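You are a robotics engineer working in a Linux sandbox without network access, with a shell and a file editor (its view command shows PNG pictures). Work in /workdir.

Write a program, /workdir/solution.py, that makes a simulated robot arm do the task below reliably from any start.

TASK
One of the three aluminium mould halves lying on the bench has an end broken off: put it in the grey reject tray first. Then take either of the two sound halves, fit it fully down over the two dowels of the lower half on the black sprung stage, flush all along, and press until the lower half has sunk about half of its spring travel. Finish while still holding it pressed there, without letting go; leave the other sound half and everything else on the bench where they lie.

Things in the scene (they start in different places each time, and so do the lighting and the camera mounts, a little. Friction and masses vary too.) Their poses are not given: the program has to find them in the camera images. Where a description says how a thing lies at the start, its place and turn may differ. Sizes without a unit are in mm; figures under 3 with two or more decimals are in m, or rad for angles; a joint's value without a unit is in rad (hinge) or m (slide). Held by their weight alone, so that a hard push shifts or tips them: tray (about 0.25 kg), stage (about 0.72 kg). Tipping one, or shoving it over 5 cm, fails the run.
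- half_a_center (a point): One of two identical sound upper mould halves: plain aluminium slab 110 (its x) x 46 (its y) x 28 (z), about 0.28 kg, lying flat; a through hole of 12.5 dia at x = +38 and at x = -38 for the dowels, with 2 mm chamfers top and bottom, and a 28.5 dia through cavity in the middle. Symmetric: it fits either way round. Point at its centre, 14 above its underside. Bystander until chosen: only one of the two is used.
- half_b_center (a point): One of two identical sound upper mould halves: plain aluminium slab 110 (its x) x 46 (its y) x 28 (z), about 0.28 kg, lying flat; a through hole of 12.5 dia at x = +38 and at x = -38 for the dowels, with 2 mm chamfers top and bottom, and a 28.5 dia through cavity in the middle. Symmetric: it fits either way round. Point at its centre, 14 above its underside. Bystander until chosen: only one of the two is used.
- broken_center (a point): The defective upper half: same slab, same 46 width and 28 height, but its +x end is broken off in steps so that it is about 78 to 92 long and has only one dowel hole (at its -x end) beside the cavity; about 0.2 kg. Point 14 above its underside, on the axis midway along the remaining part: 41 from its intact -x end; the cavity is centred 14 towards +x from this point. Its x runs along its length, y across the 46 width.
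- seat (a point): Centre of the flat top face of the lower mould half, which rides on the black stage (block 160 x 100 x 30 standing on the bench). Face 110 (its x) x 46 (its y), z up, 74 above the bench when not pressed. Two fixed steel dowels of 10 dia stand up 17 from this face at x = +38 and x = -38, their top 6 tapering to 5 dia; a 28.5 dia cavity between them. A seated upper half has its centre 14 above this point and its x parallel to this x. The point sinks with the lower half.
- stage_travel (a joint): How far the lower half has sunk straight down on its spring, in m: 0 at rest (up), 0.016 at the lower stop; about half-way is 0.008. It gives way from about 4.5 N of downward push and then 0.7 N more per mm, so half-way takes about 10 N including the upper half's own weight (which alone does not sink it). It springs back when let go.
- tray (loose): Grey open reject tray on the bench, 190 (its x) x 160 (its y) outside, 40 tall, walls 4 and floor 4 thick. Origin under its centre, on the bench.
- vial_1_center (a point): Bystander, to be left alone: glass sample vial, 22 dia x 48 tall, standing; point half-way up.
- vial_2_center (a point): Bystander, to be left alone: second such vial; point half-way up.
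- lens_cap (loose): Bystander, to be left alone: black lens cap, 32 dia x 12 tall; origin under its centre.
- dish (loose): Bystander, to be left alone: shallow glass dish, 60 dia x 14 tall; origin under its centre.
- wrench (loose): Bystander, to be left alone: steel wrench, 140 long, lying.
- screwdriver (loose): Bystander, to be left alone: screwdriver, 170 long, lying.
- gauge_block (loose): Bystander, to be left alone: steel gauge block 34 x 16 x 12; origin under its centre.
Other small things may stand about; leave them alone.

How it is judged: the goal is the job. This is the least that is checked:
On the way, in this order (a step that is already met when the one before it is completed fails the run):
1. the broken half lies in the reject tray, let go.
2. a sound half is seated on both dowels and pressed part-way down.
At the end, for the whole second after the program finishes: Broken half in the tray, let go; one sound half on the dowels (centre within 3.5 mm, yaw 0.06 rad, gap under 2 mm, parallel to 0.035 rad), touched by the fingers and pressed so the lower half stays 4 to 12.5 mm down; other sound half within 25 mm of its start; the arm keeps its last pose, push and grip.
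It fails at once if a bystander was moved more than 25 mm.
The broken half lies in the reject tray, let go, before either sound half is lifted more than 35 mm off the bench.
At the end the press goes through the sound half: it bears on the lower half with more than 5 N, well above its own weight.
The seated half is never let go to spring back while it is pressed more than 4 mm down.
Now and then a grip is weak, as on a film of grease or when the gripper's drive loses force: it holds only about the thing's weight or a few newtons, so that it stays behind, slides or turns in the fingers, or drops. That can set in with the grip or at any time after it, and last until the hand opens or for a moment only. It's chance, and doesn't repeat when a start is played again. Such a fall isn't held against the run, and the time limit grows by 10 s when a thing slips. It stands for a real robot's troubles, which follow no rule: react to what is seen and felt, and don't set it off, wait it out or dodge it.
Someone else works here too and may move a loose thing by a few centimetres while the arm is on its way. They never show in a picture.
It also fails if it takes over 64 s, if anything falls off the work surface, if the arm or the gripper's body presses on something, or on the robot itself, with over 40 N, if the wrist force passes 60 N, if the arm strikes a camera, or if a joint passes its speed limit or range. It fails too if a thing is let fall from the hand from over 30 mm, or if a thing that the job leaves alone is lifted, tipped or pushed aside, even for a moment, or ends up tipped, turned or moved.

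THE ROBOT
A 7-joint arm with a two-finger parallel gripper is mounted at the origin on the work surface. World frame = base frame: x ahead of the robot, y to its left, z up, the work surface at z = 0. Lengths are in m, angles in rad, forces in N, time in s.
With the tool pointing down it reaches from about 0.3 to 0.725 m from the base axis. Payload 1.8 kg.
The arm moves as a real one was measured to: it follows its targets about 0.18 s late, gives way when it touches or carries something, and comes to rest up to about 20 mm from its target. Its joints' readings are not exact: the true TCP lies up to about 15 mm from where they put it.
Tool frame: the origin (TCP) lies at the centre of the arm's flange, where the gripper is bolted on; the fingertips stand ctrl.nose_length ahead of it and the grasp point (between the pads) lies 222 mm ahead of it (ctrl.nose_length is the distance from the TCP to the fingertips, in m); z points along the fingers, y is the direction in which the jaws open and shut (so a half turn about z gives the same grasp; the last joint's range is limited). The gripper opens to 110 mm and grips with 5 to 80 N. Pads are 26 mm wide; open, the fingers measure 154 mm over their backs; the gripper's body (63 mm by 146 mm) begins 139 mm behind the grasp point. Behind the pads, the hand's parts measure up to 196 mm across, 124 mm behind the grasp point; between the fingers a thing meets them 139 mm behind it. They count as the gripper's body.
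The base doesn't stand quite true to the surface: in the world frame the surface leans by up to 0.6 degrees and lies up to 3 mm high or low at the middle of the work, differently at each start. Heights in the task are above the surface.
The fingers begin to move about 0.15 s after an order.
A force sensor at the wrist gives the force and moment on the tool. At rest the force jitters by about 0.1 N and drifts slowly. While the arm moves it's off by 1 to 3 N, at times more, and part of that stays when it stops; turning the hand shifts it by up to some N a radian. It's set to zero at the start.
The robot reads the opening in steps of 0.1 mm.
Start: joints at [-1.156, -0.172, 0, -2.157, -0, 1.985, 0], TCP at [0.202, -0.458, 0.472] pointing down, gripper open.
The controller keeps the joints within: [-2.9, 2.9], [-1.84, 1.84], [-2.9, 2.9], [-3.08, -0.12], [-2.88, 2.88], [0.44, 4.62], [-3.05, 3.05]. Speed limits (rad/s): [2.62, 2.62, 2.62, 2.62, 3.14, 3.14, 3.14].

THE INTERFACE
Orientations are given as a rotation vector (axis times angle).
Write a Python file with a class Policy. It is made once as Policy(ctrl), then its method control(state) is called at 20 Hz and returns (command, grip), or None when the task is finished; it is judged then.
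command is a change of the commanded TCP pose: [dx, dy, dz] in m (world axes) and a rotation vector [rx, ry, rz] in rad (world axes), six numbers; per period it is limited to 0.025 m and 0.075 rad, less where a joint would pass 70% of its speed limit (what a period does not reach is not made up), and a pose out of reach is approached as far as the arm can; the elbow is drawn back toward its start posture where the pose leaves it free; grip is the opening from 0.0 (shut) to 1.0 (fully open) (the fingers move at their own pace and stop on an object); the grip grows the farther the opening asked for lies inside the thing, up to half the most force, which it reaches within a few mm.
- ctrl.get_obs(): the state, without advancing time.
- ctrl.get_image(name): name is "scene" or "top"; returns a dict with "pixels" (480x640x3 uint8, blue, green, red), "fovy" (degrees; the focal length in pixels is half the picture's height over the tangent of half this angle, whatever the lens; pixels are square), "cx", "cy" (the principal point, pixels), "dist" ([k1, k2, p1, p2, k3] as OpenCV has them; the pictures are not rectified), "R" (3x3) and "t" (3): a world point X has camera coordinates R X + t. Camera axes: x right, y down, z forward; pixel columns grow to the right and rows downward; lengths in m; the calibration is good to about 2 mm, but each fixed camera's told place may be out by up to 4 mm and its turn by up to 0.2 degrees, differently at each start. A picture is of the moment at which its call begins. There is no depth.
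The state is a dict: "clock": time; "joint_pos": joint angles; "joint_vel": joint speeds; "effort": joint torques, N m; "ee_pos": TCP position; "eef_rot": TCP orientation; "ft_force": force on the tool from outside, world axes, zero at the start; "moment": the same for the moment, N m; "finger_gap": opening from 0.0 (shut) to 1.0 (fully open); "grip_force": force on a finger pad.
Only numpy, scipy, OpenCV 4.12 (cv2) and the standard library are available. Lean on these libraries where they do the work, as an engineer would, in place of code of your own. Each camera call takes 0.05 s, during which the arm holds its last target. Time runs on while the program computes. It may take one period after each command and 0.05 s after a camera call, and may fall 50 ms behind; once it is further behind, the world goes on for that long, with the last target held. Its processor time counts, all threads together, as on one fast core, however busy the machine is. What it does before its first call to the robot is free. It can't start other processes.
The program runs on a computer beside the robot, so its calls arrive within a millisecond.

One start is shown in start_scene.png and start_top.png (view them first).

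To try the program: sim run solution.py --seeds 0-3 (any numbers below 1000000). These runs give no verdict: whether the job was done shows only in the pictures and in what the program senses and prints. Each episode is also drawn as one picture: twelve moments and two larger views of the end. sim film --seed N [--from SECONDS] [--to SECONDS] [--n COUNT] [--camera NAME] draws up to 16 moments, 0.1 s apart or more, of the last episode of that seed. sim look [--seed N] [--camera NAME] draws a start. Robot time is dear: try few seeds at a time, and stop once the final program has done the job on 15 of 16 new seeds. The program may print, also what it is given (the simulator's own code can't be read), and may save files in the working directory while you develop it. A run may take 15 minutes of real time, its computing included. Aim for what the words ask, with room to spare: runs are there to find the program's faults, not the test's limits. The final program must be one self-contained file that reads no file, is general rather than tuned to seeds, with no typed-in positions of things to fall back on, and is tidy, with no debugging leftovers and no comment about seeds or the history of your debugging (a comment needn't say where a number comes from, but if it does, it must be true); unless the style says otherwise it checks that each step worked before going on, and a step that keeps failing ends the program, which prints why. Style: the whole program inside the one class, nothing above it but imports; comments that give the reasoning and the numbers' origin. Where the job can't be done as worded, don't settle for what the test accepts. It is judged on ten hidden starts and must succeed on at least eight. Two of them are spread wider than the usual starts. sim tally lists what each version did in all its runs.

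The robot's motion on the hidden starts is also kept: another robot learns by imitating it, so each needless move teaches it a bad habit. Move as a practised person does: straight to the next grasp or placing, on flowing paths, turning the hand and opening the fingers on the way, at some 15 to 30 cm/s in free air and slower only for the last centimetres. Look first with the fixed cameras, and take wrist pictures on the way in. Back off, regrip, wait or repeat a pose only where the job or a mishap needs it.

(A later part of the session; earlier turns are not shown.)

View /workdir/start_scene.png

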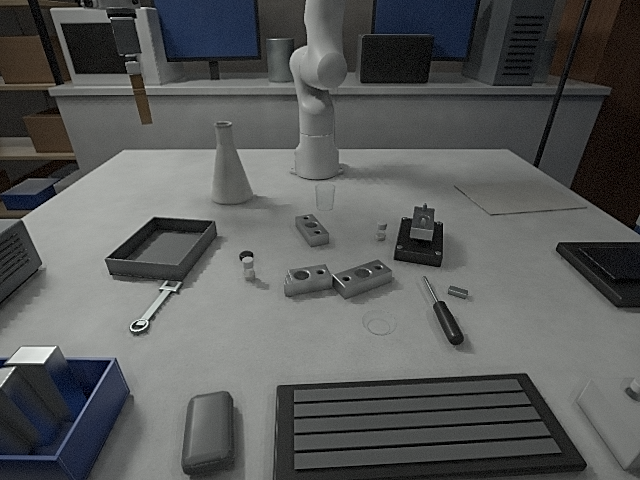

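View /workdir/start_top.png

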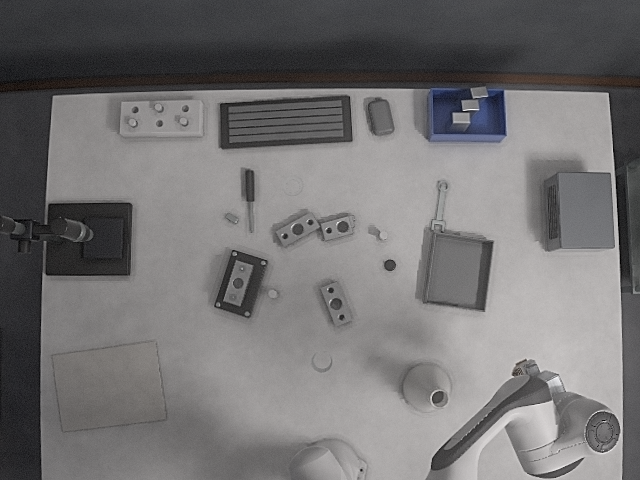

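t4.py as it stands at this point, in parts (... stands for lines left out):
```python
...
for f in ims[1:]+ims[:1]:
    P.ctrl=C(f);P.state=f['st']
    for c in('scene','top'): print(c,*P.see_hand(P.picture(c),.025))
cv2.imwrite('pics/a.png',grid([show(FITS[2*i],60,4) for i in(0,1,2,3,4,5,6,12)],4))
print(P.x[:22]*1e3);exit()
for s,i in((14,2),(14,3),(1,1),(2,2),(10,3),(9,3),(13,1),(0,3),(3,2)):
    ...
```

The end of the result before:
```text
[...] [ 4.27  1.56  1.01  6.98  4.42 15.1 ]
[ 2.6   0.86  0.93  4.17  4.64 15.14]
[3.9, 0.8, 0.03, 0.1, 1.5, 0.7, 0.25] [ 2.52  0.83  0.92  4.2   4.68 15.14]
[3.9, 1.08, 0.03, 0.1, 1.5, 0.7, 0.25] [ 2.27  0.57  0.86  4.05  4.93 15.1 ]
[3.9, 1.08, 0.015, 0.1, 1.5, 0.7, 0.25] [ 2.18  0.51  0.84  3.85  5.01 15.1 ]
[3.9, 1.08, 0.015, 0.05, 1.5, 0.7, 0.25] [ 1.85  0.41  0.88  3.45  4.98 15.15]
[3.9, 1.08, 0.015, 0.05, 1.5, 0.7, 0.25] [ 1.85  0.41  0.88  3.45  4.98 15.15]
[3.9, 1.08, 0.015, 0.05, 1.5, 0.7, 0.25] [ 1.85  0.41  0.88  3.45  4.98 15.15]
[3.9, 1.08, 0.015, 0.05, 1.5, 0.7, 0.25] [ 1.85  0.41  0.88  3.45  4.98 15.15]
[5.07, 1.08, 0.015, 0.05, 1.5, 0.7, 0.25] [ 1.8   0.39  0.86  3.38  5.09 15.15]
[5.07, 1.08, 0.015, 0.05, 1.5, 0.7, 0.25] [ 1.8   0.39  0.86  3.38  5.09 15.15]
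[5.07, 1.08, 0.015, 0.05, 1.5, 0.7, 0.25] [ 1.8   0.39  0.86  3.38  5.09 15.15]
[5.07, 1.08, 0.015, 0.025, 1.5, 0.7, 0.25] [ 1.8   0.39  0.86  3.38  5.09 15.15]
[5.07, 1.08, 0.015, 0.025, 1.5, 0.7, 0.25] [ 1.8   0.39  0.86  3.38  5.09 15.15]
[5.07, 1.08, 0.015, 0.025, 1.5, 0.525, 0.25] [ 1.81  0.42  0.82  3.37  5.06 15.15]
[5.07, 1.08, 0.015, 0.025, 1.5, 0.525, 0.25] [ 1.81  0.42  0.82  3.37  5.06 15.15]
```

```bash
cd /workdir; cat > solution.py <<'E'
import itertools
from types import SimpleNamespace

import cv2
import numpy as np
from scipy.spatial.transform import Rotation


class Policy:
    """Puts the broken mould half in the tray, then fits a sound half on the dowels and presses it.

    Cameras, joint readings and bench are each some mm off, together far more than the 5.7 mm within
    which a chamfered hole catches a dowel's tip. So one Kalman filter estimates all these errors along
    with the poses of the things, from edges fitted in both cameras while the arm is on its way.
    The job is written as generators that yield once per control period. Units are m, rad, N and s.
    """

    # From the task description.
    HALF = np.array([0.110, 0.046, 0.028])
    HOLE_X, SEAT_Z, DOWEL, TRAY_FLOOR, VIAL_HEIGHT, JAW = 0.038, 0.074, 0.017, 0.004, 0.048, 0.110
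    PRELOAD, SPRING, HALF_TRAVEL = 4.5, 700.0, 0.008

    # Measured in the pictures: the lower half's thickness; a finger's outline as (thickness, distance
    # from the tip) and its half width; the gripper's body; the dark cap on top of the wrist.
    LOWER_THICK = 0.024
    FINGER = np.array([[0.0005, 0.001], [0.012, 0.024], [0.0235, 0.052], [0.034, 0.079], [0.039, 0.119], [0, 0.119]])
    FINGER_HALF_WIDTH = 0.0122
    BODY = ([-0.024, -0.072, 0.006], [0.024, 0.072, 0.0765])
    CAP_RADIUS, CAP_HEIGHT = 0.0335, 0.180

    # A spring-and-friction model that reproduces the arm's recorded free motion, and its lag
    # behind the plan, the control period included.
    JOINT_STIFFNESS, TOOL_STIFFNESS = [40, 30, 50, 25, 35, 25, 10], [600] * 3 + [13] * 3
    FRICTION = np.array([0.85, 1.15, 0.6, 1.6, 0.8, 0.5, 0.45])
    LAG = 0.25

    # Peak speed, acceleration and turning speed of a stroke.
    SPEED, ACCEL, SPIN = 0.30, 1.0, 1.0
    # The fingertips grip this far above a half's underside: clear of the bench and of the lower half.
    TIP_HEIGHT = 0.005
    # Openings: 8 mm of play on each side of a half; and far enough inside it for the full grip force.
    OPEN, SHUT = 0.062, 0.030
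    # The hand's coords other than its height.
    LEVEL = [0, 1, 3, 4, 5]

    # Layout of the vector that holds everything unknown: joint offsets; a small turn and shift per
    # camera; the bench's height and slopes; a small shift and turn of the half in the hand; and
    # x, y and yaw of each thing.
    SLOT = {"joints": slice(0, 7), "top": slice(7, 13), "scene": slice(13, 19), "bench": slice(19, 22),
            "held": slice(22, 28), "stage": slice(28, 31), "tray": slice(31, 34),
            "broken": slice(34, 37), "half_a": slice(37, 40), "half_b": slice(40, 43)}
    HALVES = ("broken", "half_a", "half_b")
    UNKNOWN = [0.05, 0.05, 0.5]

    def __init__(self, ctrl):
        cv2.setNumThreads(1)
        self.ctrl, self.nose = ctrl, ctrl.nose_length
        self.shapes = self.make_shapes()
        # Spreads at the start: about half the limits that the task gives. The joints' are not given;
        # the wrist was seen to be out by a degree or so.
        camera = [0.002] * 3 + [0.0025] * 3
        sigma = [0.008] * 4 + [0.018] * 3 + camera * 2 + [0.002, 0.005, 0.005] + [0] * 6 + self.UNKNOWN * 5
        self.x, self.cov = np.zeros(len(sigma)), np.diag(np.square(sigma))
        self.placed, self.raised, self.clarity, self.vials = [], {}, {}, []
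        self.holding, self.in_hand = None, np.eye(4)
        self.locked, self.in_sight, self.looks, self.next_look = set(), False, 0, 0.0
        self.goal, self.strokes, self.opening, self.touching = np.zeros(6), [], self.JAW, False
        self.misread, self.trim, self.lean = np.zeros((3, 6))
        self.state = self.sent = self.history = None
        self.steps = self.job()

    def control(self, state):
        self.state = state
        if self.sent is None:
            self.sent = self.links(state["joint_pos"])[-1]
            self.goal = self.coords(self.sent)
            self.history = [(state["clock"], *self.goal)]
        try:
            next(self.steps)
        except StopIteration:
            return None
        except RuntimeError as reason:
            print(f"Giving up: {reason}.")
            return None
        return self.servo(), self.opening / self.JAW

    # ---------------------------------------------------------------- the job

    def job(self):
        self.survey()
        sound = None
        for _ in self.tries(4, "the broken half could not be brought to the tray"):
            yield from self.pick("broken")
            sound = sound or self.choose()
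            if (yield from self.discard(sound)):
                break
            yield from self.find_dropped()
            if self.raised["broken"] == self.TRAY_FLOOR:
                break
        # Once touched, the same sound half must be used: the other has to stay where it lies.
        for _ in self.tries(4, "the sound half kept slipping out of the fingers"):
            yield from self.pick(sound)
            if (yield from self.assemble()):
                return
            yield from self.find_dropped()

    @staticmethod
    def tries(count, reason):
        """A loop's attempts; running out of them ends the program."""
        yield from range(count)
        raise RuntimeError(reason)

    def survey(self):
        """Find everything in the top view, then in the scene view, which ties the two cameras together."""
        top, scene = self.picture("top", 2), self.picture("scene", 2)
        # A black block with a bright slab on it; a plain grey rectangle.
        for name, height, patches in (("stage", 0.04, [(0.16, 0.1, 0), (0.11, 0.046, 1)]),
                                      ("tray", 0.03, [(0.19, 0.16, 0)])):
            likeness, place = self.find_pattern(top, height, patches)
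            if likeness < 0.35:
                raise RuntimeError(f"the {name} is not in sight")
            self.forget(name, place, self.UNKNOWN)
            self.placed.append(name)
        halves = self.find_halves(top, self.placed)[:3]
        if len(halves) < 3:
            raise RuntimeError("fewer than three halves are in sight")
        # The broken half is the one that lacks its second dowel hole.
        for name, found in zip(self.HALVES, sorted(halves, key=lambda half: half.second_hole)):
            self.place_half(name, found)
            self.placed.append(name)
        for name in self.placed:
            self.see_body(top, name, 0.012, 0.15)
        # The cameras may disagree by 2 cm, but the first thing seen in both settles most of that.
        for name in ("stage", *self.HALVES, "tray"):
            self.see_body(scene, name, 0.022 if name == "stage" else 0.008, 0.03)
        self.vials = self.find_vials(top)
        self.see_hand(top)
        self.state = self.ctrl.get_obs()

    def choose(self):
        """The sound half with room for the fingers; of two such, the one with less way and turning."""
        def cost(name):
            goal = self.grasp_goal(name)
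            tray, stage = self.grasp_goal("tray"), self.grasp_goal("stage", near=goal[3])
            turning = abs(goal[3] - self.goal[3]) / 2 + abs(stage[3] - goal[3])
            return (self.apart(tray, goal) + self.apart(goal, stage) + 0.1 * turning
                    + 30 * max(0.068 - self.finger_room(name, 0), 0))

        return min(self.HALVES[1:], key=cost)

    def pick(self, name):
        """Go to a half and grip it across its width."""
        for _ in self.tries(4, f"no grip could be had on {name}"):
            self.opening = self.OPEN
            yield from self.travel(name, lambda: self.grasp_goal(name), hover=0.055, slack=0.007)
            if (yield from self.straddle(name)) and (yield from self.grip(name)):
                return
            print(f"Missed {name}; trying again.")

    def straddle(self, name):
        """Lower the open fingers round a half. False if it moves away or they land on something."""
        # A finger is 20 mm thick at a vial's height. Beside a close neighbour the hand opens less
        # and, if that is not enough, grips a little off centre.
        along = max((0, 0.008, -0.008, 0.016, -0.016), key=lambda shift: min(self.finger_room(name, shift), 0.052))
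        self.opening = np.clip(2 * (self.finger_room(name, along) - 0.024), 0.056, self.OPEN)
        goal = self.grasp_goal(name, along)
        self.steer(goal, self.LEVEL)
        self.go_height(goal[2], 0.8)
        rest, deadline = self.force()[2], self.now() + 2.5
        while self.now() < deadline:
            if self.here()[2] > goal[2] + 0.035:
                self.look(name)
            goal, here = self.grasp_goal(name, along), self.here()
            if self.force()[2] - rest > 6:
                self.stop_at_height(here[2] + 0.003)
                # So low, it is the bench that the tips have met, and the half is between them.
                return here[2] < goal[2] + 0.008
            if self.apart(goal, self.goal) > 0.006:
                self.stop_at_height(here[2])
                return False
            # The fingers take 0.15 s to start, in which the hand comes down the last millimetres.
            if here[2] < goal[2] + 0.003:
                return True
            self.steer(goal, self.LEVEL)
            yield
        return False

    def grip(self, name):
        """Shut the fingers. True if they stop at the half's width and squeeze it firmly."""
        self.opening = self.SHUT
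        yield from self.wait(0.2)
        self.touching = True
        yield from self.wait(0.6, lambda: self.state["grip_force"] > 30)
        if abs(self.gap() - self.HALF[1]) > 0.005 or self.state["grip_force"] < 15:
            yield from self.release()
            return False
        # The pads centre and square the half; along the pads and in height it stays as it lay.
        hand, half = self.pose("hand"), self.pose(name)
        facing = np.sign(hand[:3, 0] @ half[:3, 0])
        self.in_hand = self.offset(0, self.nose + self.TIP_HEIGHT) @ np.diag([facing, -facing, -1, 1])
        self.shapes["held"] = self.shapes[name]
        self.forget("held", 0, [0.02, 0.0004, 0.02, 0.003, 0.1, 0.003])
        ends = [[-0.05, 0, 0], [0.05, 0, 0]]
        self.update(lambda x: (self.to_world("held", ends, x) - self.to_world(name, ends, x)) @ half[:3, [0, 2]], 5e-4)
        self.placed = [other for other in self.placed if other != name] + ["held"]
        self.holding = name
        return True

    def release(self):
        self.opening, self.holding = self.OPEN, None
        self.placed = [name for name in self.placed if name != "held"]
        yield from self.wait(1.0, lambda: self.gap() > 0.054)
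        if self.gap() < 0.054:
            raise RuntimeError("the fingers do not open")

    def discard(self, next_name):
        """Set the broken half down in the middle of the tray and let go. False if it is lost on the way."""
        # It fits in at any yaw, so the hand turns half-way towards its next grasp.
        yaw = self.yaw(self.pose("held")) + (self.grasp_goal(next_name)[3] - self.goal[3]) / 2

        def aim():
            tray = self.pose("tray")
            turn = self.moved(np.eye(4), np.array([0, 0, self.TRAY_FLOOR, 0, 0, yaw - self.yaw(tray)]))
            return self.put_goal(tray @ turn)

        for _ in self.tries(3, "the broken half does not go down into the tray"):
            if not (yield from self.travel("tray", aim, hover=0.045, slack=0.015)):
                return False
            floor, rest = aim()[2], self.force()[2]
            self.go_height(floor + 0.007, 0.6)
            # The sensor is up to 3 N off while the arm speeds up or slows down.
            while not (self.lost() or self.here()[2] < floor - 0.005
                       or self.force()[2] - rest > (3 if self.here()[2] < floor + 0.006 else 6)):
                if self.planned()[2] < floor + 0.010:
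                    self.goal[2] -= 0.025 * 0.05
                yield
            self.stop_at_height(self.here()[2])
            if self.lost():
                return False
            # Stopped higher than this, it stands on the rim, 36 mm above the floor.
            if self.here()[2] < floor + 0.022:
                self.touching = True
                yield from self.release()
                return True

    def assemble(self):
        """Fit the held half over the dowels and press it. False if it is lost on the way."""
        # Distance along the scene camera's line of sight (about world x) is the least sure, so after
        # a second plain try the search goes that way, by about what a hole can catch.
        nudges = [0, 0, 0.005, -0.005]
        for attempt in self.tries(len(nudges), "the half does not go over the dowels"):
            def aim():
                return self.put_goal(self.offset(nudges[attempt], 0) @ self.pose("stage") @ self.offset(0, self.SEAT_Z))

            if attempt or not self.raised.get(self.holding) == self.SEAT_Z:
                if not (yield from self.travel("stage", aim, hover=self.DOWEL + 0.009, slack=0.002)):
                    return False
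            outcome = yield from self.press(aim)
            for _ in self.tries(4, "the fingers keep sliding on the seated half"):
                if outcome != "slipped":
                    break
                print("The fingers slid on the seated half; gripping it afresh.")
                if (yield from self.regrip()):
                    outcome = yield from self.press(aim)
            if outcome != "blocked":
                return outcome == "pressed"
            print("The half stands on the dowels; lifting it to try again.")
            self.loosen("held", [0.003, 0, 0.002, 0, 0.02, 0])

    def press(self, aim):
        """Lower the half over the dowels and on until the spring is half compressed.

        Returns "pressed", "blocked" (it stands on the dowels), "slipped" (in the fingers) or "lost".
        """
        goal, rest, then = aim(), self.force(), self.now()
        seat, blocked_for, steady_for, deadline = None, 0.0, 0.0, then + 10
        self.stop_at_height(self.planned()[2])
        self.goal[2] += self.hover_rest
        while self.now() < deadline:
            dt, then = self.now() - then, self.now()
            force, height = self.force() - rest, self.here()[2] - goal[2]
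            # The spring tells how far the lower half has sunk, and with that how far apart the halves are.
            sunk = max(force[2] - self.PRELOAD, 0) / self.SPRING
            apart = height + sunk
            if self.lost():
                return "lost"
            if force[2] > 2.5:
                self.touching = True
            if seat is None and force[2] > 4 and apart < 0.005:
                seat = apart
            if apart < (-0.006 if seat is None else seat - 0.004):
                return "slipped"
            if seat is not None:
                # Travel and force each give the depth to a millimetre or so; their mean is better.
                short = self.HALF_TRAVEL - (seat - height + sunk) / 2
                speed = np.clip(7 * short, -0.01, 0.03)
                steady_for = steady_for + dt if abs(short) < 0.0008 else 0.0
                if steady_for > 0.3:
                    return self.check_press(goal)
            else:
                # On a dowel's taper, lean on it with no more than 7 N and let it guide the hand.
                speed = np.clip(0.008 * (7 - force[2]), -0.01, 0.035)
                blocked_for += dt * (force[2] > 5)
                if blocked_for > 1.2:
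                    return "blocked"
            if self.touching:
                self.give_way(force[:2], dt)
            self.goal[2] -= speed * dt
            yield
        raise RuntimeError("the press does not settle")

    def give_way(self, push, dt):
        """Move with a sideways push beyond the sensor's 1.5 N of error, so the stage is not shoved."""
        size = np.linalg.norm(push)
        x, y = push / max(size, 1e-6) * np.clip(0.004 * (size - 1.5), 0, 0.012) * dt
        radius, bearing = self.goal[:2]
        self.goal[0] += x * np.cos(bearing) + y * np.sin(bearing)
        self.goal[1] += (y * np.cos(bearing) - x * np.sin(bearing)) / radius

    def check_press(self, goal):
        """See in the scene camera how far the lower half has sunk."""
        pic = self.picture("scene")
        sunk, score = self.see_sunk(pic)
        print(f"Pressed: the lower half is seen {1000 * sunk:.1f} mm down.", score, (self.here() - goal) * 1e3)
        return "pressed"

    def regrip(self):
        """Take the load off the spring, open, and grip the seated half again at the right height."""
        name, pressed = self.holding, self.force()[2]
        self.stop_at_height(self.goal[2])
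        self.put_on_seat(name)
        goal = self.grasp_goal(name)
        self.touching = False
        self.steer(goal, self.LEVEL)
        self.go_height(goal[2], 0.5)
        yield from self.wait(0.5)
        yield from self.release()
        self.placed.append(name)
        yield from self.wait(1.0, lambda: abs(self.here()[2] - goal[2]) < 0.0015)
        return (yield from self.grip(name))

    def put_on_seat(self, name):
        self.raised[name] = self.SEAT_Z
        self.forget(name, self.x[self.SLOT["stage"]], [0.001, 0.001, 0.02])

    def find_dropped(self):
        """Find the half that has slipped out of the fingers, wherever it has come to lie."""
        name, fell = self.holding, self.pose("held")[:2, 3]
        print(f"{name} has slipped out of the fingers.")
        self.halt()
        yield from self.release()
        self.touching = False
        self.go_height(max(self.goal[2], self.height(name, self.raised.get(name, 0) + 0.075)))
        yield from self.wait(0.3)
        self.placed.append(name)
        if self.locate(self.picture("scene"), name, fell):
            return
        # The top camera sees more, but only with the arm aside. The forearm lies left of the hand.
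        bearing = np.arctan2(fell[1], fell[0])
        aside = np.array([0.5, bearing + (0.45 if bearing < 0.4 else -0.65), 0.15, *self.goal[3:]])
        self.go_height(aside[2])
        yield from self.wait(0.3)
        self.steer(aside, [0, 1])
        yield from self.wait(3.0, lambda: self.apart(self.here(), aside) < 0.02)
        if not self.locate(self.picture("top"), name, fell):
            raise RuntimeError(f"{name} is not to be seen lying flat after its fall")
        self.see_body(self.picture("scene"), name, 0.005, 0.05)

    def locate(self, pic, name, fell):
        """Try the places where a dropped half may lie: where it lay, on the seat, wherever holes show."""
        others = [other for other in self.placed if other not in (name, "tray")]
        slot, before = self.SLOT[name], self.raised.get(name, 0)
        guesses = [(self.x[slot].copy(), before), (self.x[self.SLOT["stage"]].copy(), self.SEAT_Z)]
        near = [found for found in self.find_halves(pic, others) if np.linalg.norm(found.cavity - fell) < 0.25]
        for found in near[:3]:
            self.place_half(name, found)
            outside = self.off_bodies(self.x[slot][None, None, :2], ["tray"], -0.02).all()
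            guesses.append((self.x[slot].copy(), 0 if outside else self.TRAY_FLOOR))
        scored = []
        for place, self.raised[name] in guesses:
            self.forget(name, place, self.UNKNOWN)
            if np.linalg.norm(place[:2] - fell) < 0.25:
                _, amounts, score = self.match_body(pic, name, 0.008, 0.12)
                scored.append((score, place + amounts, self.raised[name]))
        score, place, raised = max(scored, key=lambda guess: guess[0], default=(0, None, None))
        seen = score > 0.7 * self.clarity[pic.name, name]
        print("locate", pic.name, [round(s[0], 2) for s in scored], self.clarity[pic.name, name], place, raised)
        place, self.raised[name] = (place, raised) if seen else guesses[0]
        self.forget(name, place, self.UNKNOWN)
        if seen:
            self.see_body(pic, name, 0.003, 0.03)
        self.state = self.ctrl.get_obs()
        return seen

    # ---------------------------------------------------------------- aiming

    def travel(self, name, aim, hover, slack):
        """Arc over to a thing, following it by sight, and come down to hover above the coords aim() gives.

        Ends once the hand is lined up within slack, if possible while it is still coming down.
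        False if the half in the hand is lost on the way.
        """
        self.touching, self.in_sight = False, False
        goal = aim()
        # Stay 3 cm over the vials, and over the dowels if the way passes near them.
        way = np.linspace(self.goal[:2], goal[:2], 20)
        stage = self.coords(self.pose("stage") @ np.diag([1, -1, -1, 1]))
        near_stage = min(self.apart(point, stage) for point in way) < 0.13
        cruise = self.height(name, 0.03 + (self.SEAT_Z + self.DOWEL if near_stage else self.VIAL_HEIGHT))
        if self.apart(self.goal, goal) < 0.02:
            cruise = goal[2] + hover
        cruise = max(cruise, goal[2] + hover)
        if cruise > self.goal[2]:
            self.go_height(cruise)
            # A stroke starts gently, so it can begin 3 cm early and still clear what stands beside.
            yield from self.wait(1.5, lambda: self.planned()[2] > cruise - 0.033 or self.lost())
            self.steer(aim(), self.LEVEL)
        else:
            self.go_height(cruise, 0.9 * self.steer(goal, self.LEVEL))
        descending, deadline = False, self.now() + 9
        while not self.lost():
            if self.now() > deadline:
                raise RuntimeError(f"the hand could not be lined up over {name}")
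            self.look(name)
            goal, here = aim(), self.here()
            self.steer(goal, self.LEVEL)
            if self.apart(self.planned(), goal) < 0.03:
                self.go_height(goal[2] + hover, 0.35 if descending else 0.6)
                descending = True
            # The yaw may be out by as much as moves a point 40 mm from the middle by the slack.
            if (descending and self.in_sight and "scene" in self.locked and here[2] < goal[2] + hover + 0.02
                    and max(self.apart(here, goal), 0.04 * abs(here[3] - goal[3]) * 2) < slack):
                return True
            yield
        return False

    def look(self, name):
        """Four times a second on the way: see the hand, the thing it makes for, and the half it holds."""
        _, bearing, z = self.here()[:3]
        # Higher up or further out, the scene camera sees the fingers against brown shelves.
        if self.now() < self.next_look or z > 0.18 or abs(bearing) > 0.9:
            return
        self.looks += 1
        pic = self.picture("top" if self.looks % 3 == 0 else "scene")
        self.see_hand(pic)
        if pic.name == "scene":
            self.in_sight = self.track(pic, name)
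            if self.holding:
                self.see_held(pic)
        self.state = self.ctrl.get_obs()
        self.next_look = self.now() + 0.19

    def height(self, name, above):
        """World z at a height over the bench where a thing lies."""
        return self.pose(name)[2, 3] - self.raised.get(name, 0) + above

    def grasp_goal(self, name, along=0.0, near=None):
        """Hand coords for gripping a thing across its width, square to the bench."""
        goal = self.coords(self.pose(name) @ self.offset(along, self.nose + self.TIP_HEIGHT) @ np.diag([1, -1, -1, 1]))
        # Of the yaws a half turn apart, the nearest that keeps the last joint well within its 3.05.
        yaws = goal[3] + np.pi * np.arange(-2, 3)
        yaws = yaws[np.abs(yaws - goal[1]) < 2.5]
        goal[3] = yaws[np.abs(yaws - (self.goal[3] if near is None else near)).argmin()]
        return goal

    def put_goal(self, target):
        """Hand coords that bring the held half to a pose, or to the same turned end for end."""
        hand = np.linalg.inv(self.pose("held")) @ self.pose("hand")
        options = [self.coords(target @ np.diag([end, end, 1, 1]) @ hand) for end in (1, -1)]
        return min(options, key=lambda goal: (abs(goal[3] - goal[1]) > 2.6, abs(goal[3] - self.goal[3])))

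    def finger_room(self, name, along):
        """Distance from a half's centre line to the nearest tall thing in the fingers' lane."""
        turns = np.linspace(0, 2 * np.pi, 16)
        points = [vial + 0.011 * np.c_[np.cos(turns), np.sin(turns)] for vial in self.vials]
        points += [self.to_world(other, [run[0] for run in self.shapes[other].runs], self.x)[:, :2]
                   for other in self.placed if other not in (name, "held")]
        pose = self.pose(name)
        x, y = ((np.vstack(points) - pose[:2, 3]) @ pose[:2, :2]).T
        return np.abs(y[(np.abs(x - along) < 0.018) & (np.abs(y) > 0.025)]).min(initial=0.1)

    def lost(self):
        """Whether the fingers have shut well past the width of the half they should hold."""
        return self.holding is not None and self.gap() < self.HALF[1] - 0.007

    # ---------------------------------------------------------------- moving the arm

    def now(self):
        return self.state["clock"]

    def gap(self):
        return self.state["finger_gap"] * self.JAW

    def force(self):
        return np.array(self.state["ft_force"])

    def wait(self, seconds, until=lambda: False):
        end = self.now() + seconds - 1e-3
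        while self.now() < end and not until():
            yield

    def coords(self, pose):
        """A hand pose as radius, bearing and height of the fingertips, then yaw and the two tilts.

        Moves are blended in these, so they curve round the base and the tall glassware beside it.
        """
        x, y, z, _ = pose @ [0, 0, self.nose, 1]
        yaw, *tilts = Rotation.from_matrix(pose[:3, :3] * [1, -1, -1]).as_euler("zyx")
        yaw = self.goal[3] + (yaw - self.goal[3] + np.pi) % (2 * np.pi) - np.pi
        return np.array([np.hypot(x, y), np.arctan2(y, x), z, yaw, *tilts])

    def hand_pose(self, coords):
        """The inverse of coords."""
        radius, bearing, z = coords[:3]
        pose = np.eye(4)
        pose[:3, :3] = Rotation.from_euler("zyx", coords[3:]).as_matrix() * [1, -1, -1]
        pose[:3, 3] = [radius * np.cos(bearing), radius * np.sin(bearing), z] - self.nose * pose[:3, 2]
        return pose

    @staticmethod
    def apart(a, b):
        """Horizontal distance between two sets of coords."""
        return np.hypot(a[0] - b[0], (a[1] - b[1]) * (a[0] + b[0]) / 2)

    def here(self):
        return self.coords(self.pose("hand"))

    def planned(self):
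        """Where the plan is now: the goal, less what is left of each stroke. Strokes overlap, so paths flow."""
        now = self.now()
        self.strokes = [(start, time, change) for start, time, change in self.strokes if now < start + time]
        return self.goal - sum(change * (1 + np.cos(np.pi * (now - start) / time)) / 2
                               for start, time, change in self.strokes)

    def steer(self, goal, axes, least=0.35):
        """Add a cosine-shaped stroke that takes the given axes to a new goal; returns the time it takes."""
        change = np.zeros(6)
        change[axes] = (goal - self.goal)[axes]
        length = np.hypot(self.apart(self.goal, self.goal + change), change[2])
        time = max(np.pi / 2 * length / self.SPEED, np.pi / 2 * np.abs(change[3:]).max() / self.SPIN,
                   np.pi * np.sqrt(length / 2 / self.ACCEL), least)
        self.strokes.append((self.now(), time, change))
        self.goal = self.goal + change
        return time

    def go_height(self, z, least=0.35):
        self.steer(np.full(6, z), [2], least)

    def stop_at_height(self, z):
        """Drop what is left of the vertical plan."""
        self.strokes = [(start, time, change * [1, 1, 0, 1, 1, 1]) for start, time, change in self.strokes]
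        self.goal[2] = z

    def halt(self):
        self.goal, self.strokes = self.planned(), []

    def servo(self):
        """The command that makes the true hand follow the plan.

        The seen error of the joint readings is eased in. Joint friction would leave the fingertips
        some 5 mm short, so the target leans ahead by nearly the stretch that each joint needs to
        break free, and the rest is integrated away. In contact both stand still, so as not to fight it.
        """
        now, links = self.now(), self.links(self.state["joint_pos"])
        read, dt = self.coords(links[-1]), min(now - self.history[-1][0], 0.15)
        self.misread += (self.here() - read - self.misread) * dt / 0.2
        wanted = self.planned() - self.misread
        self.history = self.history[-20:] + [(now, *wanted)]
        if not self.touching:
            times, *columns = np.transpose(self.history)
            due, recent = (np.array([np.interp(now - ago, times, c) for c in columns]) for ago in (self.LAG, 0.1))
            axes = links[:, :3, 2]
            jacobian = np.vstack([np.cross(axes, links[-1, :3, 3] - links[:, :3, 3]).T, axes.T])
            inverse = np.linalg.pinv(jacobian)
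            # The way each joint has to go: with the plan, towards where the hand is due, and with
            # the controller's slow drawing back of the elbow (joint 3).
            speeds = inverse @ (self.twist(self.hand_pose(recent), self.hand_pose(wanted)) / 0.1
                                + 4 * self.twist(links[-1], self.hand_pose(due)))
            speeds -= 0.65 * self.state["joint_pos"][2] * (np.eye(7) - inverse @ jacobian)[2]
            stiffness = np.diag(self.JOINT_STIFFNESS) + jacobian.T @ np.diag(self.TOOL_STIFFNESS) @ jacobian
            self.lean = jacobian @ np.linalg.solve(stiffness, 0.95 * self.FRICTION * np.tanh(speeds / 0.02))
            # Larger errors than these come from lag in fast moves and must not wind the trim up.
            limit = np.array([0.004, 0.007, 0.004, 0.015, 0.015, 0.015])
            self.trim = np.clip(self.trim + 1.5 * dt * np.clip(due - read, -limit, limit), -4 * limit, 4 * limit)
        command = self.twist(self.sent, self.moved(self.hand_pose(wanted + self.trim), self.lean))
        # Stay within the limits per period, so that the sum of the commands is known exactly.
        command /= max(1, np.linalg.norm(command[:3]) / 0.0249, np.linalg.norm(command[3:]) / 0.0749)
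        self.sent = self.moved(self.sent, command)
        return command

    # ---------------------------------------------------------------- poses and the estimate

    @staticmethod
    def offset(x, z):
        pose = np.eye(4)
        pose[[0, 2], 3] = x, z
        return pose

    @staticmethod
    def yaw(pose):
        return np.arctan2(pose[1, 0], pose[0, 0])

    @staticmethod
    def twist(a, b):
        """Shift and turn, in world axes, from pose a to pose b."""
        return np.r_[b[:3, 3] - a[:3, 3], Rotation.from_matrix(b[:3, :3] @ a[:3, :3].T).as_rotvec()]

    @staticmethod
    def moved(pose, twist):
        pose = pose.copy()
        pose[:3, :3] = Rotation.from_rotvec(twist[3:]).as_matrix() @ pose[:3, :3]
        pose[:3, 3] += twist[:3]
        return pose

    @staticmethod
    def links(joints):
        """Frames of the seven joints, the last at the flange (Franka's DH table, twists in quarter turns)."""
        frame, frames = np.eye(4), []
        for a, d, sa, q in zip([0, 0, 0, 0.0825, -0.0825, 0, 0.088], [0.333, 0, 0.316, 0, 0.384, 0, 0.107],
                               [0, -1, 1, 1, -1, 1, 1], joints):
            c, s, ca = np.cos(q), np.sin(q), 1 - abs(sa)
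            frame = frame @ [[c, -s, 0, a], [s * ca, c * ca, -sa, -sa * d], [s * sa, c * sa, ca, ca * d], [0, 0, 0, 1]]
            frames.append(frame)
        return np.array(frames)

    def bench_z(self, x, px, py):
        """Height of the bench, reckoned from about the middle of the arm's reach."""
        height, along, across = np.moveaxis(x[..., None, self.SLOT["bench"]], -1, 0)
        return height + along * (px - 0.55) + across * py

    def to_world(self, name, points, x, links=None):
        """World positions of points on a body, for one estimate x or a stack of them."""
        points = np.array(points, float).reshape(-1, 3)
        if name == "held":
            slip = x[..., None, self.SLOT["held"]]
            points = points + slip[..., :3] + np.cross(slip[..., 3:], points - [0, 0, self.HALF[2] / 2])
            points = points @ self.in_hand[:3, :3].T + self.in_hand[:3, 3]
        if name in ("hand", "held"):
            links = self.links(self.state["joint_pos"]) if links is None else links
            axes, offsets = links[:, :3, 2], x[..., None, self.SLOT["joints"]]
            points = points @ links[-1, :3, :3].T + links[-1, :3, 3]
            return points + np.cross(offsets @ axes, points) - offsets @ np.cross(axes, links[:, :3, 3])
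        px, py, yaw = np.moveaxis(x[..., None, self.SLOT[name]], -1, 0)
        _, along, across = np.moveaxis(x[..., None, self.SLOT["bench"]], -1, 0)
        wx = px + np.cos(yaw) * points[:, 0] - np.sin(yaw) * points[:, 1]
        wy = py + np.sin(yaw) * points[:, 0] + np.cos(yaw) * points[:, 1]
        up = points[:, 2] + self.raised.get(name, 0)
        return np.stack([wx - along * up, wy - across * up, self.bench_z(x, wx, wy) + up], -1)

    def pose(self, name, links=None):
        """A body's pose as a 4 x 4 matrix."""
        points = self.to_world(name, np.vstack([np.zeros(3), np.eye(3)]), self.x, links)
        pose = np.eye(4)
        pose[:3, :3], pose[:3, 3] = Rotation.from_matrix((points[1:] - points[0]).T).as_matrix(), points[0]
        return pose

    def forget(self, name, value, sigma):
        """Start one part of the estimate afresh."""
        slot = self.SLOT[name]
        self.x[slot] = value
        self.cov[slot, :] = self.cov[:, slot] = 0
        self.loosen(name, sigma)

    def loosen(self, name, sigma):
        slot = self.SLOT[name]
        self.cov[slot, slot] += np.diag(np.square(sigma))

    def update(self, misfit, sigma):
        """Kalman update that draws misfit(x) towards zero. A misfit of over six sigma is refused."""
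        step = 1e-5
        values = misfit(self.x + np.vstack([np.zeros(len(self.x)), step * np.eye(len(self.x))]))
        values = values.reshape(len(values), -1)
        error, slope = values[0], (values[1:] - values[0]).T / step
        spread = slope @ self.cov @ slope.T + sigma ** 2 * np.eye(len(error))
        self.surprise = np.sqrt(error @ np.linalg.solve(spread, error))
        if error @ np.linalg.solve(spread, error) > 6 ** 2:
            return False
        gain = np.linalg.solve(spread, slope @ self.cov).T
        self.x = self.x - gain @ error
        self.cov = self.cov - gain @ spread @ gain.T
        return True

    # ---------------------------------------------------------------- shapes

    @staticmethod
    def line(a, b, trust=1.0):
        """A straight edge, cut into runs of about 25 mm since what lies behind it may change.

        A run is (7 points, sign, trust): sign -1 says that it is darker on its left, 0 that this is
        unknown; trust is its weight in the fine part of a fit.
        """
        a, b = np.array(a, float), np.array(b, float)
        cuts = np.linspace(a, b, max(1, round(np.linalg.norm(b - a) / 0.025)) + 1)
        return [(np.linspace(p, q, 7), 0, trust) for p, q in zip(cuts, cuts[1:])]

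    @staticmethod
    def ring(x, z, radius):
        """The rim of a dark disc, as four runs going anticlockwise."""
        turns = np.linspace(0, np.pi / 2, 7) + np.arange(4)[:, None] * np.pi / 2
        return [(np.c_[x + radius * np.cos(t), radius * np.sin(t), np.full(7, z)], -1, 1.0) for t in turns]

    def block(self, lo, hi, trust=1.0, open_end=False):
        """The edges of a box; with open_end, without those of its +x face."""
        corners = itertools.product(*zip(lo, hi))
        return [run for a, b in itertools.combinations(corners, 2)
                if np.count_nonzero(np.subtract(a, b)) == 1 and not (open_end and a[0] == b[0] == hi[0])
                for run in self.line(a, b, trust)]

    def make_shapes(self):
        """Per thing: edges to look for, solid boxes that hide edges, and the height of most of its edges.

        Origins lie under the centres. The first box is the footprint.
        """
        x, y, z = self.HALF * [0.5, 0.5, 1]
        slab, stump = ([-x, -y, 0], [x, y, z]), ([-0.041, -y, 0], [0.037, y, z])
        base = ([-0.08, -0.05, 0], [0.08, 0.05, 0.03])
        lower = ([-x, -y, self.SEAT_Z - self.LOWER_THICK], [x, y, self.SEAT_Z])
        outside, inside = ([-0.095, -0.08, 0], [0.095, 0.08, 0.04]), ([-0.091, -0.076, 0.004], [0.091, 0.076, 0.04])
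        walls = [([-0.095, -0.08, 0], [0.095, 0.08, self.TRAY_FLOOR])]
        walls += [([-0.095, c - 0.002, 0], [0.095, c + 0.002, 0.04]) for c in (-0.078, 0.078)]
        walls += [([c - 0.002, -0.08, 0], [c + 0.002, 0.08, 0.04]) for c in (-0.093, 0.093)]

        def holes(cavity, *dowel_holes):
            # A dowel hole's rim is taken about half-way up its chamfer.
            return self.ring(cavity, z, 0.01425) + [run for c in dowel_holes for run in self.ring(c, z, 0.007)]

        def shape(runs, boxes, top):
            return SimpleNamespace(runs=runs, boxes=boxes, top=top)

        sound = shape(self.block(*slab) + holes(0, -self.HOLE_X, self.HOLE_X), [slab], z)
        # The black block's edges show a little inside their true place, so they get little trust.
        return {"half_a": sound, "half_b": sound,
                "broken": shape(self.block(*stump, open_end=True) + holes(0.014, -0.024), [stump], z),
                "stage": shape(self.block(*base, trust=0.15) + self.block(*lower), [base, lower], self.SEAT_Z - 0.01),
                "tray": shape(self.block(*outside) + self.block(*inside), walls, 0.03),
                "hand": shape([run for run in self.block(*self.BODY) if run[0][:, 2].max() > self.BODY[0][2]], [], 0)}

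    def hand_boxes(self, gap):
        """Boxes that enclose the gripper's body and, in three steps each, its fingers."""
        boxes = [([-0.04, -0.1, -0.2], [0.04, 0.1, self.nose - self.FINGER[-1, 1]])]
        steps = self.FINGER[[0, 1, 2, 4]]
        for side, ((_, near), (thick, far)) in itertools.product((-1, 1), zip(steps, steps[1:])):
            y = sorted([side * (gap / 2 - 0.002), side * (gap / 2 + thick + 0.002)])
            boxes.append(([-0.016, y[0], self.nose - far], [0.016, y[1], self.nose - near + 0.002]))
        return boxes

    # ---------------------------------------------------------------- fitting edges to pictures

    def picture(self, camera, frames=1):
        """A picture (the mean of some frames, against noise) with the arm's state at that moment."""
        state = self.ctrl.get_obs()
        shots = [self.ctrl.get_image(camera) for _ in range(frames)]
        pic = SimpleNamespace(name=camera, links=self.links(state["joint_pos"]), gap=state["finger_gap"] * self.JAW,
                              **shots[0])
        pic.focal, pic.eye = 240 / np.tan(np.radians(pic.fovy) / 2), -pic.R.T @ pic.t
        # Undo most of the gamma, which makes bright things look larger than they are.
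        light = (np.arange(256, dtype=np.float32) / 128) ** 1.5
        pic.pixels = sum(cv2.LUT(shot["pixels"], light) for shot in shots) / frames
        # Thin glints on the bevels would pull edges aside; an opening takes them out.
        pic.grey = cv2.morphologyEx(cv2.cvtColor(pic.pixels, cv2.COLOR_BGR2GRAY), cv2.MORPH_OPEN,
                                    cv2.getStructuringElement(cv2.MORPH_CROSS, (3, 3)))
        self.state = self.ctrl.get_obs()
        return pic

    def project(self, pic, points, x):
        """Pixels of world points. OpenCV's lens model, written out so that x can be a stack."""
        error = x[..., None, self.SLOT[pic.name]]
        points = points @ pic.R.T + pic.t
        points = points + np.cross(error[..., :3], points) + error[..., 3:]
        u, v = points[..., 0] / points[..., 2], points[..., 1] / points[..., 2]
        k1, k2, p1, p2, k3 = pic.dist
        r2 = u * u + v * v
        scale = 1 + r2 * (k1 + r2 * (k2 + r2 * k3)) + 2 * (p1 * v + p2 * u)
        return np.stack([u * scale + p2 * r2, v * scale + p1 * r2], -1) * pic.focal + [pic.cx, pic.cy]

    def hidden(self, pic, points, name, boxes):
        """Whether the ray from each point to the camera passes through one of a body's boxes."""
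        pose = self.pose(name, pic.links)
        local, ray = (points - pose[:3, 3]) @ pose[:3, :3], (pic.eye - points) @ pose[:3, :3] + 1e-9
        # Shrunk a little, so that a box does not hide its own near edges.
        a, b = ((np.array(boxes) + [[3e-4], [-3e-4]])[:, :, None] - local).swapaxes(0, 1) / ray
        return (np.maximum(np.minimum(a, b).max(2), 0) < np.maximum(a, b).min(2)).any(0)

    @staticmethod
    def middles(runs):
        return (runs[:, 1:] + runs[:, :-1]) / 2

    def body_edges(self, pic, name):
        """A thing's runs in the world, their signs and trust, and which of their segments can be seen."""
        points, signs, trust = zip(*self.shapes[name].runs)
        runs = self.to_world(name, points, self.x, pic.links).reshape(-1, 7, 3)
        middle = self.middles(runs).reshape(-1, 3)
        hidden = self.hidden(pic, middle, "hand", self.hand_boxes(pic.gap))
        for other in self.placed:
            hidden |= self.hidden(pic, middle, other, self.shapes[other].boxes)
        return runs, signs, trust, ~hidden.reshape(-1, 6)

    @staticmethod
    def shift(direction):
        return lambda points: np.broadcast_to(direction, points.shape)

    @staticmethod
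    def turn(axis, centre):
        return lambda points: np.cross(axis, points - centre)

    def fit(self, pic, signal, edges, motions, spans):
        """Slide a drawing of edges over the picture to where the picture's own edges are strongest.

        motions are functions that displace world points by one unit, spans how far to try each.
        Returns the best amount of each motion and the mean strength of the edges there.
        """
        runs, signs, trust, seen = edges
        corners = self.project(pic, runs, self.x)
        tangent = np.diff(corners, axis=1) * seen[..., None]
        length = np.linalg.norm(tangent, axis=2).sum(1)
        use = length > 2
        if not use.any():
            return np.zeros(len(motions)), 0.0
        middle, length, signs, trust = self.middles(runs)[use], length[use], np.array(signs)[use], np.array(trust)[use]
        left = (tangent[use, :, ::-1] * [1, -1]).reshape(len(length), -1) / length[:, None]
        # Slopes are taken relative to the light around the thing, which the arm's shadow changes.
        u, v = np.clip(corners.mean((0, 1)), 0, [639, 479]).astype(int)
        light = pic.grey[max(v - 40, 0):v + 40, max(u - 40, 0):u + 40].mean()
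        smooth = cv2.GaussianBlur(signal, (0, 0), 0.6)
        slopes = cv2.merge([cv2.Sobel(smooth, -1, dx, 1 - dx, ksize=1, scale=0.5 / light) for dx in (1, 0)])
        best = np.zeros(len(motions))
        for pixel_step in (1.0, 0.35, 0.12):
            here = middle + sum(motion(middle) * amount for motion, amount in zip(motions, best))
            pixels = self.project(pic, here, self.x)
            flows = np.array([self.project(pic, here + motion(here) * 1e-3, self.x) - pixels for motion in motions]) * 1e3
            steps = pixel_step / np.sqrt(np.square(flows).sum(-1).mean((1, 2)))
            # OpenCV's remap takes under 32768 rows, so the widest searches are thinned out.
            steps *= max(np.prod(2 * np.array(spans) / steps + 3) / 20000, 1) ** (1 / len(steps))
            ranges = [step * np.arange(-count, count + 1) for step, count in zip(steps, np.ceil(spans / steps))]
            grid = np.stack(np.meshgrid(*ranges), -1).reshape(-1, len(motions))
            tries = np.float32(grid) @ np.float32(flows).reshape(len(motions), -1) + np.float32(pixels).ravel()
            found = cv2.remap(slopes, tries.reshape(len(grid), -1, 2), None,
                              cv2.INTER_LINEAR if pixel_step == 1 else cv2.INTER_CUBIC)
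            across = np.einsum("trk,rk->tr", found.reshape(len(grid), len(left), -1), np.float32(left))
            # Log-like, so that many faint edges count for more than one glaring one.
            strength = np.arcsinh(np.where(signs == 0, np.abs(across), -across) / 0.15)
            k = (strength @ (length if pixel_step == 1 else length * trust)).argmax()
            best, spans = best + grid[k], steps * (1 if pixel_step == 1 else 0.68)
        return best, float(strength[k] @ length / length.sum())

    def record(self, pic, name, marks, motions, amounts, sigma):
        """Tell the estimate where, to sigma pixels, marks on a body were found. False if it refuses."""
        world = self.to_world(name, marks, self.x, pic.links)
        found = self.project(pic, world + sum(motion(world) * amount for motion, amount in zip(motions, amounts)), self.x)
        return self.update(lambda x: self.project(pic, self.to_world(name, marks, x, pic.links), x) - found, sigma)

    def record_body(self, pic, name, motions, amounts):
        # Fits of the aluminium parts agree between the cameras to 0.3 pixels; the tray's thin grey
        # walls are hard to tell from their shadows.
        marks = [[end, 0, self.shapes[name].top] for end in (-0.05, 0.05)]
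        return self.record(pic, name, marks, motions, amounts, 1.5 if name == "tray" else 0.3)

    def match_body(self, pic, name, reach, swing):
        """Fit a thing on the bench within reach and swing of where it is believed to be."""
        motions = [self.shift([1, 0, 0]), self.shift([0, 1, 0]), self.turn([0, 0, 1], self.pose(name)[:3, 3])]
        return motions, *self.fit(pic, pic.grey, self.body_edges(pic, name), motions, [reach, reach, swing])

    def see_body(self, pic, name, reach, swing):
        """Measure a thing that is known to be near its believed place, and note how clear it looks."""
        motions, amounts, self.clarity[pic.name, name] = self.match_body(pic, name, reach, swing)
        self.record_body(pic, name, motions, amounts)

    def track(self, pic, name):
        """Look at a thing again, and search 5 cm around if it has faded there. True if it is seen."""
        usual = self.clarity[pic.name, name]
        motions, amounts, score = self.match_body(pic, name, 0.003, 0.03)
        if score < 0.8 * usual:
            _, far, far_score = self.match_body(pic, name, 0.05, 0.15)
            if far_score > max(1.2 * score, 0.6 * usual) and np.hypot(*far[:2]) > 0.004:
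                print(f"{name} has moved by {1000 * np.hypot(*far[:2]):.0f} mm.")
                self.forget(name, self.x[self.SLOT[name]] + far, self.UNKNOWN)
                motions, amounts, score = self.match_body(pic, name, 0.003, 0.03)
        if score < 0.5 * usual:
            return False
        # The same view repeats the same error, which must not count as fresh proof about the cameras.
        self.loosen(name, [0.0005, 0.0005, 0.005])
        if not self.record_body(pic, name, motions, amounts):
            self.loosen(name, [0.01, 0.01, 0.1])
            return False
        return True

    def see_held(self, pic):
        """Measure how the half sits in the fingers, and search afresh if it has slid or turned."""
        def match():
            centre = self.to_world("held", [0, 0, self.HALF[2] / 2], self.x, pic.links)[0]
            motions = [self.shift(pic.R[0]), self.shift(pic.R[1]), self.turn(pic.R[2], centre)]
            return motions, *self.fit(pic, pic.grey, self.body_edges(pic, "held"), motions, [0.003, 0.003, 0.03])

        motions, amounts, score = match()
        if score < 0.75 * self.clarity[pic.name, self.holding] and self.find_slip(pic, score):
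            motions, amounts, score = match()
        self.loosen("held", [0.0002, 0, 0.0003, 0, 0.003, 0])
        if not self.record_body(pic, "held", motions, amounts):
            self.loosen("held", [0.001, 0, 0.004, 0, 0.05, 0])

    def find_slip(self, pic, score):
        """Try the half slid down the pads and turned about the jaw axis. True if it fits clearly better so."""
        before, hand, tried = self.in_hand, self.pose("hand", pic.links), []
        pads = self.offset(0, self.nose - 0.008)
        motions = [self.shift(hand[:3, 2]), self.turn(hand[:3, 1], (hand @ pads)[:3, 3])]

        def slipped(slide, angle):
            return self.moved(pads, np.array([0, 0, slide, 0, angle, 0])) @ np.linalg.inv(pads) @ before

        for angle in np.linspace(-0.5, 0.5, 5):
            self.in_hand = slipped(0.006, angle)
            amounts, strength = self.fit(pic, pic.grey, self.body_edges(pic, "held"), motions, [0.013, 0.12])
            tried.append((strength, 0.006 + amounts[0], angle + amounts[1]))
        strength, slide, angle = max(tried)
        found = strength > max(1.25 * score, 0.65 * self.clarity[pic.name, self.holding])
        self.in_hand = slipped(slide, angle) if found else before
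        if found:
            print(f"{self.holding} has slid {1000 * slide:.0f} mm and turned {np.degrees(angle):.0f} degrees in the fingers.")
            self.loosen("held", [0.002, 0, 0.004, 0, 0.05, 0])
        return found

    def see_sunk(self, pic):
        """How far the lower half's bright lower edges stand below their place at rest."""
        runs, signs, trust, seen = self.body_edges(pic, "stage")
        heights = np.array([run[0][:, 2] for run in self.shapes["stage"].runs])
        seen &= np.isclose(heights, self.SEAT_Z - self.LOWER_THICK).all(1)[:, None]
        edges = (runs - [0, 0, self.HALF_TRAVEL], signs, trust, seen)
        (more,), score = self.fit(pic, pic.grey, edges, [self.shift([0, 0, -1])], [self.HALF_TRAVEL])
        return self.HALF_TRAVEL + more, score

    def hand_edges(self, pic):
        """The fingers' outlines, dark side inwards, and the lower and upright edges of the gripper's body."""
        runs, hulls, count = [], [], len(self.FINGER)
        for side in (-1, 1):
            corners = [[x * self.FINGER_HALF_WIDTH, side * (pic.gap / 2 + thick), self.nose - up]
                       for x in (-1, 1) for thick, up in self.FINGER]
            corners = self.to_world("hand", corners, self.x, pic.links)
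            pixels = np.float32(self.project(pic, corners, self.x))
            order = cv2.convexHull(pixels, clockwise=True, returnPoints=False)[:, 0]
            hulls.append(pixels[order])
            # The finger's root, its last two corners, sits in a holder and gives no outline.
            runs += [run[0] for a, b in zip(order, np.roll(order, -1)) if min(a % count, b % count) < count - 2
                     for run in self.line(corners[a], corners[b])]
        body = [run[0] for run in self.shapes["hand"].runs]
        signs = [-1] * len(runs) + [0] * len(body)
        runs = np.concatenate([runs, self.to_world("hand", body, self.x, pic.links).reshape(-1, 7, 3)])
        middle = self.middles(runs).reshape(-1, 3)
        hidden = self.hidden(pic, middle, "hand", [self.BODY])
        hidden |= [max(cv2.pointPolygonTest(hull, tuple(pixel), True) for hull in hulls) > 0.1
                   for pixel in self.project(pic, middle, self.x)]
        if self.holding:
            hidden |= self.hidden(pic, middle, "held", [np.add(self.shapes["held"].boxes[0], [[0, 0.002, 0], [0, -0.002, 0]])])
        return runs, signs, np.ones(len(runs)), ~hidden.reshape(-1, 6)

    def see_hand(self, pic):
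        """The scene camera sees fingers and gripper body, the top camera only the dark cap on the wrist."""
        # Constant joint offsets need not be the whole truth about the arm, so they may wander a little.
        self.loosen("joints", [0.0002] * 7)
        motions = [self.shift(pic.R[0]), self.shift(pic.R[1])]
        if pic.name == "top":
            marks = [[0, 0, -self.CAP_HEIGHT]]
            rim = [run[0][::-1] for run in self.ring(0, -self.CAP_HEIGHT, self.CAP_RADIUS)]
            runs = self.to_world("hand", rim, self.x, pic.links).reshape(-1, 7, 3)
            edges = (runs, [-1] * 4, [1] * 4, np.ones((4, 6), bool))
            amounts, score = self.fit(pic, pic.grey, edges, motions, [0.006 if "top" in self.locked else 0.025] * 2)
        else:
            marks = [[0, 0, 0.08], [0, 0, 0.2]]
            if "scene" not in self.locked:
                # Colour is blurred, but nothing else near the fingers is orange: good for a wide search.
                orange = pic.pixels[..., 0] - pic.pixels[..., 2]
                amounts, _ = self.fit(pic, orange, self.hand_edges(pic), motions, [0.03, 0.03])
                self.record(pic, "hand", marks[1:], motions, amounts, 2.0)
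            edges = self.hand_edges(pic)
            motions.append(self.turn(pic.R[2], edges[0].mean((0, 1))))
            # Orange is darkest, and so sharpest against the bench, in the blue channel.
            amounts, score = self.fit(pic, pic.pixels[..., 0], edges, motions, [0.005, 0.005, 0.02])
        if score > 0.8 and self.record(pic, "hand", marks, motions, amounts, 0.4):
            self.locked.add(pic.name)
        elif score > 0.8:
            self.locked.discard(pic.name)
            self.loosen("joints", [0.002] * 7)

    # ---------------------------------------------------------------- finding things with no prior pose

    def plan_view(self, pic, height, step):
        """Log brightness of the picture laid flat at a height, the x, y of its cells, and which to search."""
        cells = np.stack(np.meshgrid(np.arange(0.15, 0.9, step), np.arange(-0.6, 0.6, step), indexing="ij"), -1)
        points = np.dstack([cells, self.bench_z(self.x, cells[..., 0], cells[..., 1]) + height])
        view = cv2.remap(pic.grey, np.float32(self.project(pic, points, self.x)), None, cv2.INTER_LINEAR,
                         borderMode=cv2.BORDER_REPLICATE)
        # The arm reaches from 0.3 to 0.725 m; a little more is searched, the furniture beyond is not.
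        radius = np.linalg.norm(cells, axis=2)
        return np.log(view + 0.05) / 1.5, cells, (radius > 0.3) & (radius < 0.8)

    def off_bodies(self, cells, names, margin):
        """Which cells lie clear of the footprints of the named things."""
        clear = np.ones(cells.shape[:2], bool)
        for name in names:
            pose, (lo, hi) = self.pose(name), self.shapes[name].boxes[0]
            local = (cells - pose[:2, 3]) @ pose[:2, :2]
            clear &= ((local < np.subtract(lo[:2], margin)) | (local > np.add(hi[:2], margin))).any(2)
        return clear

    def find_pattern(self, pic, height, patches):
        """Likeness and best x, y, yaw of nested rectangles (length, width, shade) on the bright bench."""
        step = 0.005
        view, cells, allowed = self.plan_view(pic, height, step)
        allowed &= self.off_bodies(cells, self.placed, 0.05)
        half = int(np.hypot(*patches[0][:2]) / 2 / step) + 2
        gx, gy = np.mgrid[-half:half + 1, -half:half + 1] * step
        view = cv2.copyMakeBorder(view, half, half, half, half, cv2.BORDER_REPLICATE)
        best = []
        for yaw in np.radians(np.arange(-90, 90, 10)):
            along, across = np.abs(gx * np.cos(yaw) + gy * np.sin(yaw)), np.abs(gy * np.cos(yaw) - gx * np.sin(yaw))
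            pattern = np.ones(gx.shape, np.float32)
            for length, width, shade in patches:
                pattern[(along < length / 2) & (across < width / 2)] = shade
            match = cv2.matchTemplate(view, pattern, cv2.TM_CCOEFF_NORMED) * allowed
            best.append((match.max(), [*cells.reshape(-1, 2)[match.argmax()], yaw]))
        return max(best)

    @staticmethod
    def spots(view, disc, inner, outer):
        """In a 2 mm plan view: how much darker a disc is than its ring on all four sides, as no shadow's edge is."""
        gx, gy = np.mgrid[-11:12, -11:12] * 0.002
        radius = np.hypot(gx, gy)
        masks = [radius < disc] + [(radius > inner) & (radius < outer) & (d > radius * 0.7) for d in (gx, -gx, gy, -gy)]
        means = [cv2.filter2D(view, -1, np.float32(mask / mask.sum())) for mask in masks]
        return np.min(means[1:], axis=0) - means[0]

    def find_halves(self, pic, known):
        """Halves by their holes: a dark cavity with a dark dowel hole 38 mm from it. The clearest first."""
        view, cells, allowed = self.plan_view(pic, self.HALF[2], 0.002)
        cavity = self.spots(view, 0.012, 0.016, 0.022) * (allowed & self.off_bodies(cells, known, 0))
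        hole = cv2.dilate(self.spots(view, 0.005, 0.009, 0.015), None)
        turns, found = np.radians(np.arange(0, 360, 5)), []
        circle = self.HOLE_X / 0.002 * np.c_[np.sin(turns), np.cos(turns)]
        for i, j in np.argwhere((cavity == cv2.dilate(cavity, np.ones((11, 11)))) & (cavity > 0.05)):
            around = cv2.remap(hole, np.float32(circle + [j, i])[None], None, cv2.INTER_LINEAR)[0]
            k = (around + np.roll(around, 1) + np.roll(around, -1)).argmax()
            found.append(SimpleNamespace(strength=min(cavity[i, j], around[k]), cavity=cells[i, j], yaw=turns[k] - np.pi,
                                         second_hole=around[k - len(turns) // 2] / max(around[k], 0.01)))
        return sorted(found, key=lambda half: -half.strength)

    def place_half(self, name, found):
        """Start a half's estimate from a find; the broken one's cavity is 14 mm off its centre."""
        centre = found.cavity - (name == "broken") * 0.014 * np.array([np.cos(found.yaw), np.sin(found.yaw)])
        self.forget(name, [*centre, found.yaw], self.UNKNOWN)

    def find_vials(self, pic):
        """The vials' white caps: the brightest spots on the open bench, with one to spare."""
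        view, cells, allowed = self.plan_view(pic, self.VIAL_HEIGHT, 0.002)
        bright = self.spots(-view, 0.008, 0.013, 0.018) * (allowed & self.off_bodies(cells, self.placed, 0.01))
        peaks = (bright == cv2.dilate(bright, np.ones((15, 15)))) & (bright > 0.02)
        return cells[peaks][np.argsort(-bright[peaks])[:3]]
E
sed -i '/self.goal\[2\] += self.hover_rest/d' solution.py
python3 - <<'E'
s=open('/workdir/dbg_tail.py').read()
s=s.replace("def fit(s, pic, signal, runs, signs, trust, seen, motions, spans):\n        a, sc = super().fit(pic, signal, runs, signs, trust, seen, motions, spans)","def fit(s, pic, signal, edges, motions, spans):\n        a, sc = super().fit(pic, signal, edges, motions, spans); runs, seen = edges[0], edges[3]")
s=s.replace("float(r)","float(s.surprise)").replace("op=s.opening,","op=s.opening, touch=s.touching,")
open('/workdir/dbg_tail.py','w').write(s)
E
sed -i 's/cat p_head.py p_vis.py p_ctl.py > solution.py; //' go.sh
cat > t11.py <<'E'
from util import *
import solution,time,glob
np.set_printoptions(precision=2,suppress=True,linewidth=200)
from t1 import C,grid
L=[]
for s in range(16):
    d=load(s);P=solution.Policy(type('c',(C,),{'nose_length':.2413})(d));P.state=d['st'];t=time.process_time();P.survey();t=time.process_time()-t
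    print(s,'%.2f'%t,[round(P.finger_room(n,0)*1e3) for n in P.HALVES],P.choose(),P.locked,np.array(list(P.clarity.values())))
    top=P.picture('top');im=cv2.cvtColor(cv2.convertScaleAbs(np.exp(P.plan_view(top,.048,.002)[0]),alpha=150),8)
    for k,p in enumerate(P.vials):cv2.circle(im,(int((p[1]+.6)/.002),int((p[0]-.15)/.002)),9,(0,0,255) if k<2 else (255,0,0),1)
    L.append(im[70:330,70:530])
cv2.imwrite('pics/a.png',grid(L,4))
E
OMP_NUM_THREADS=1 python3 t11.py
```

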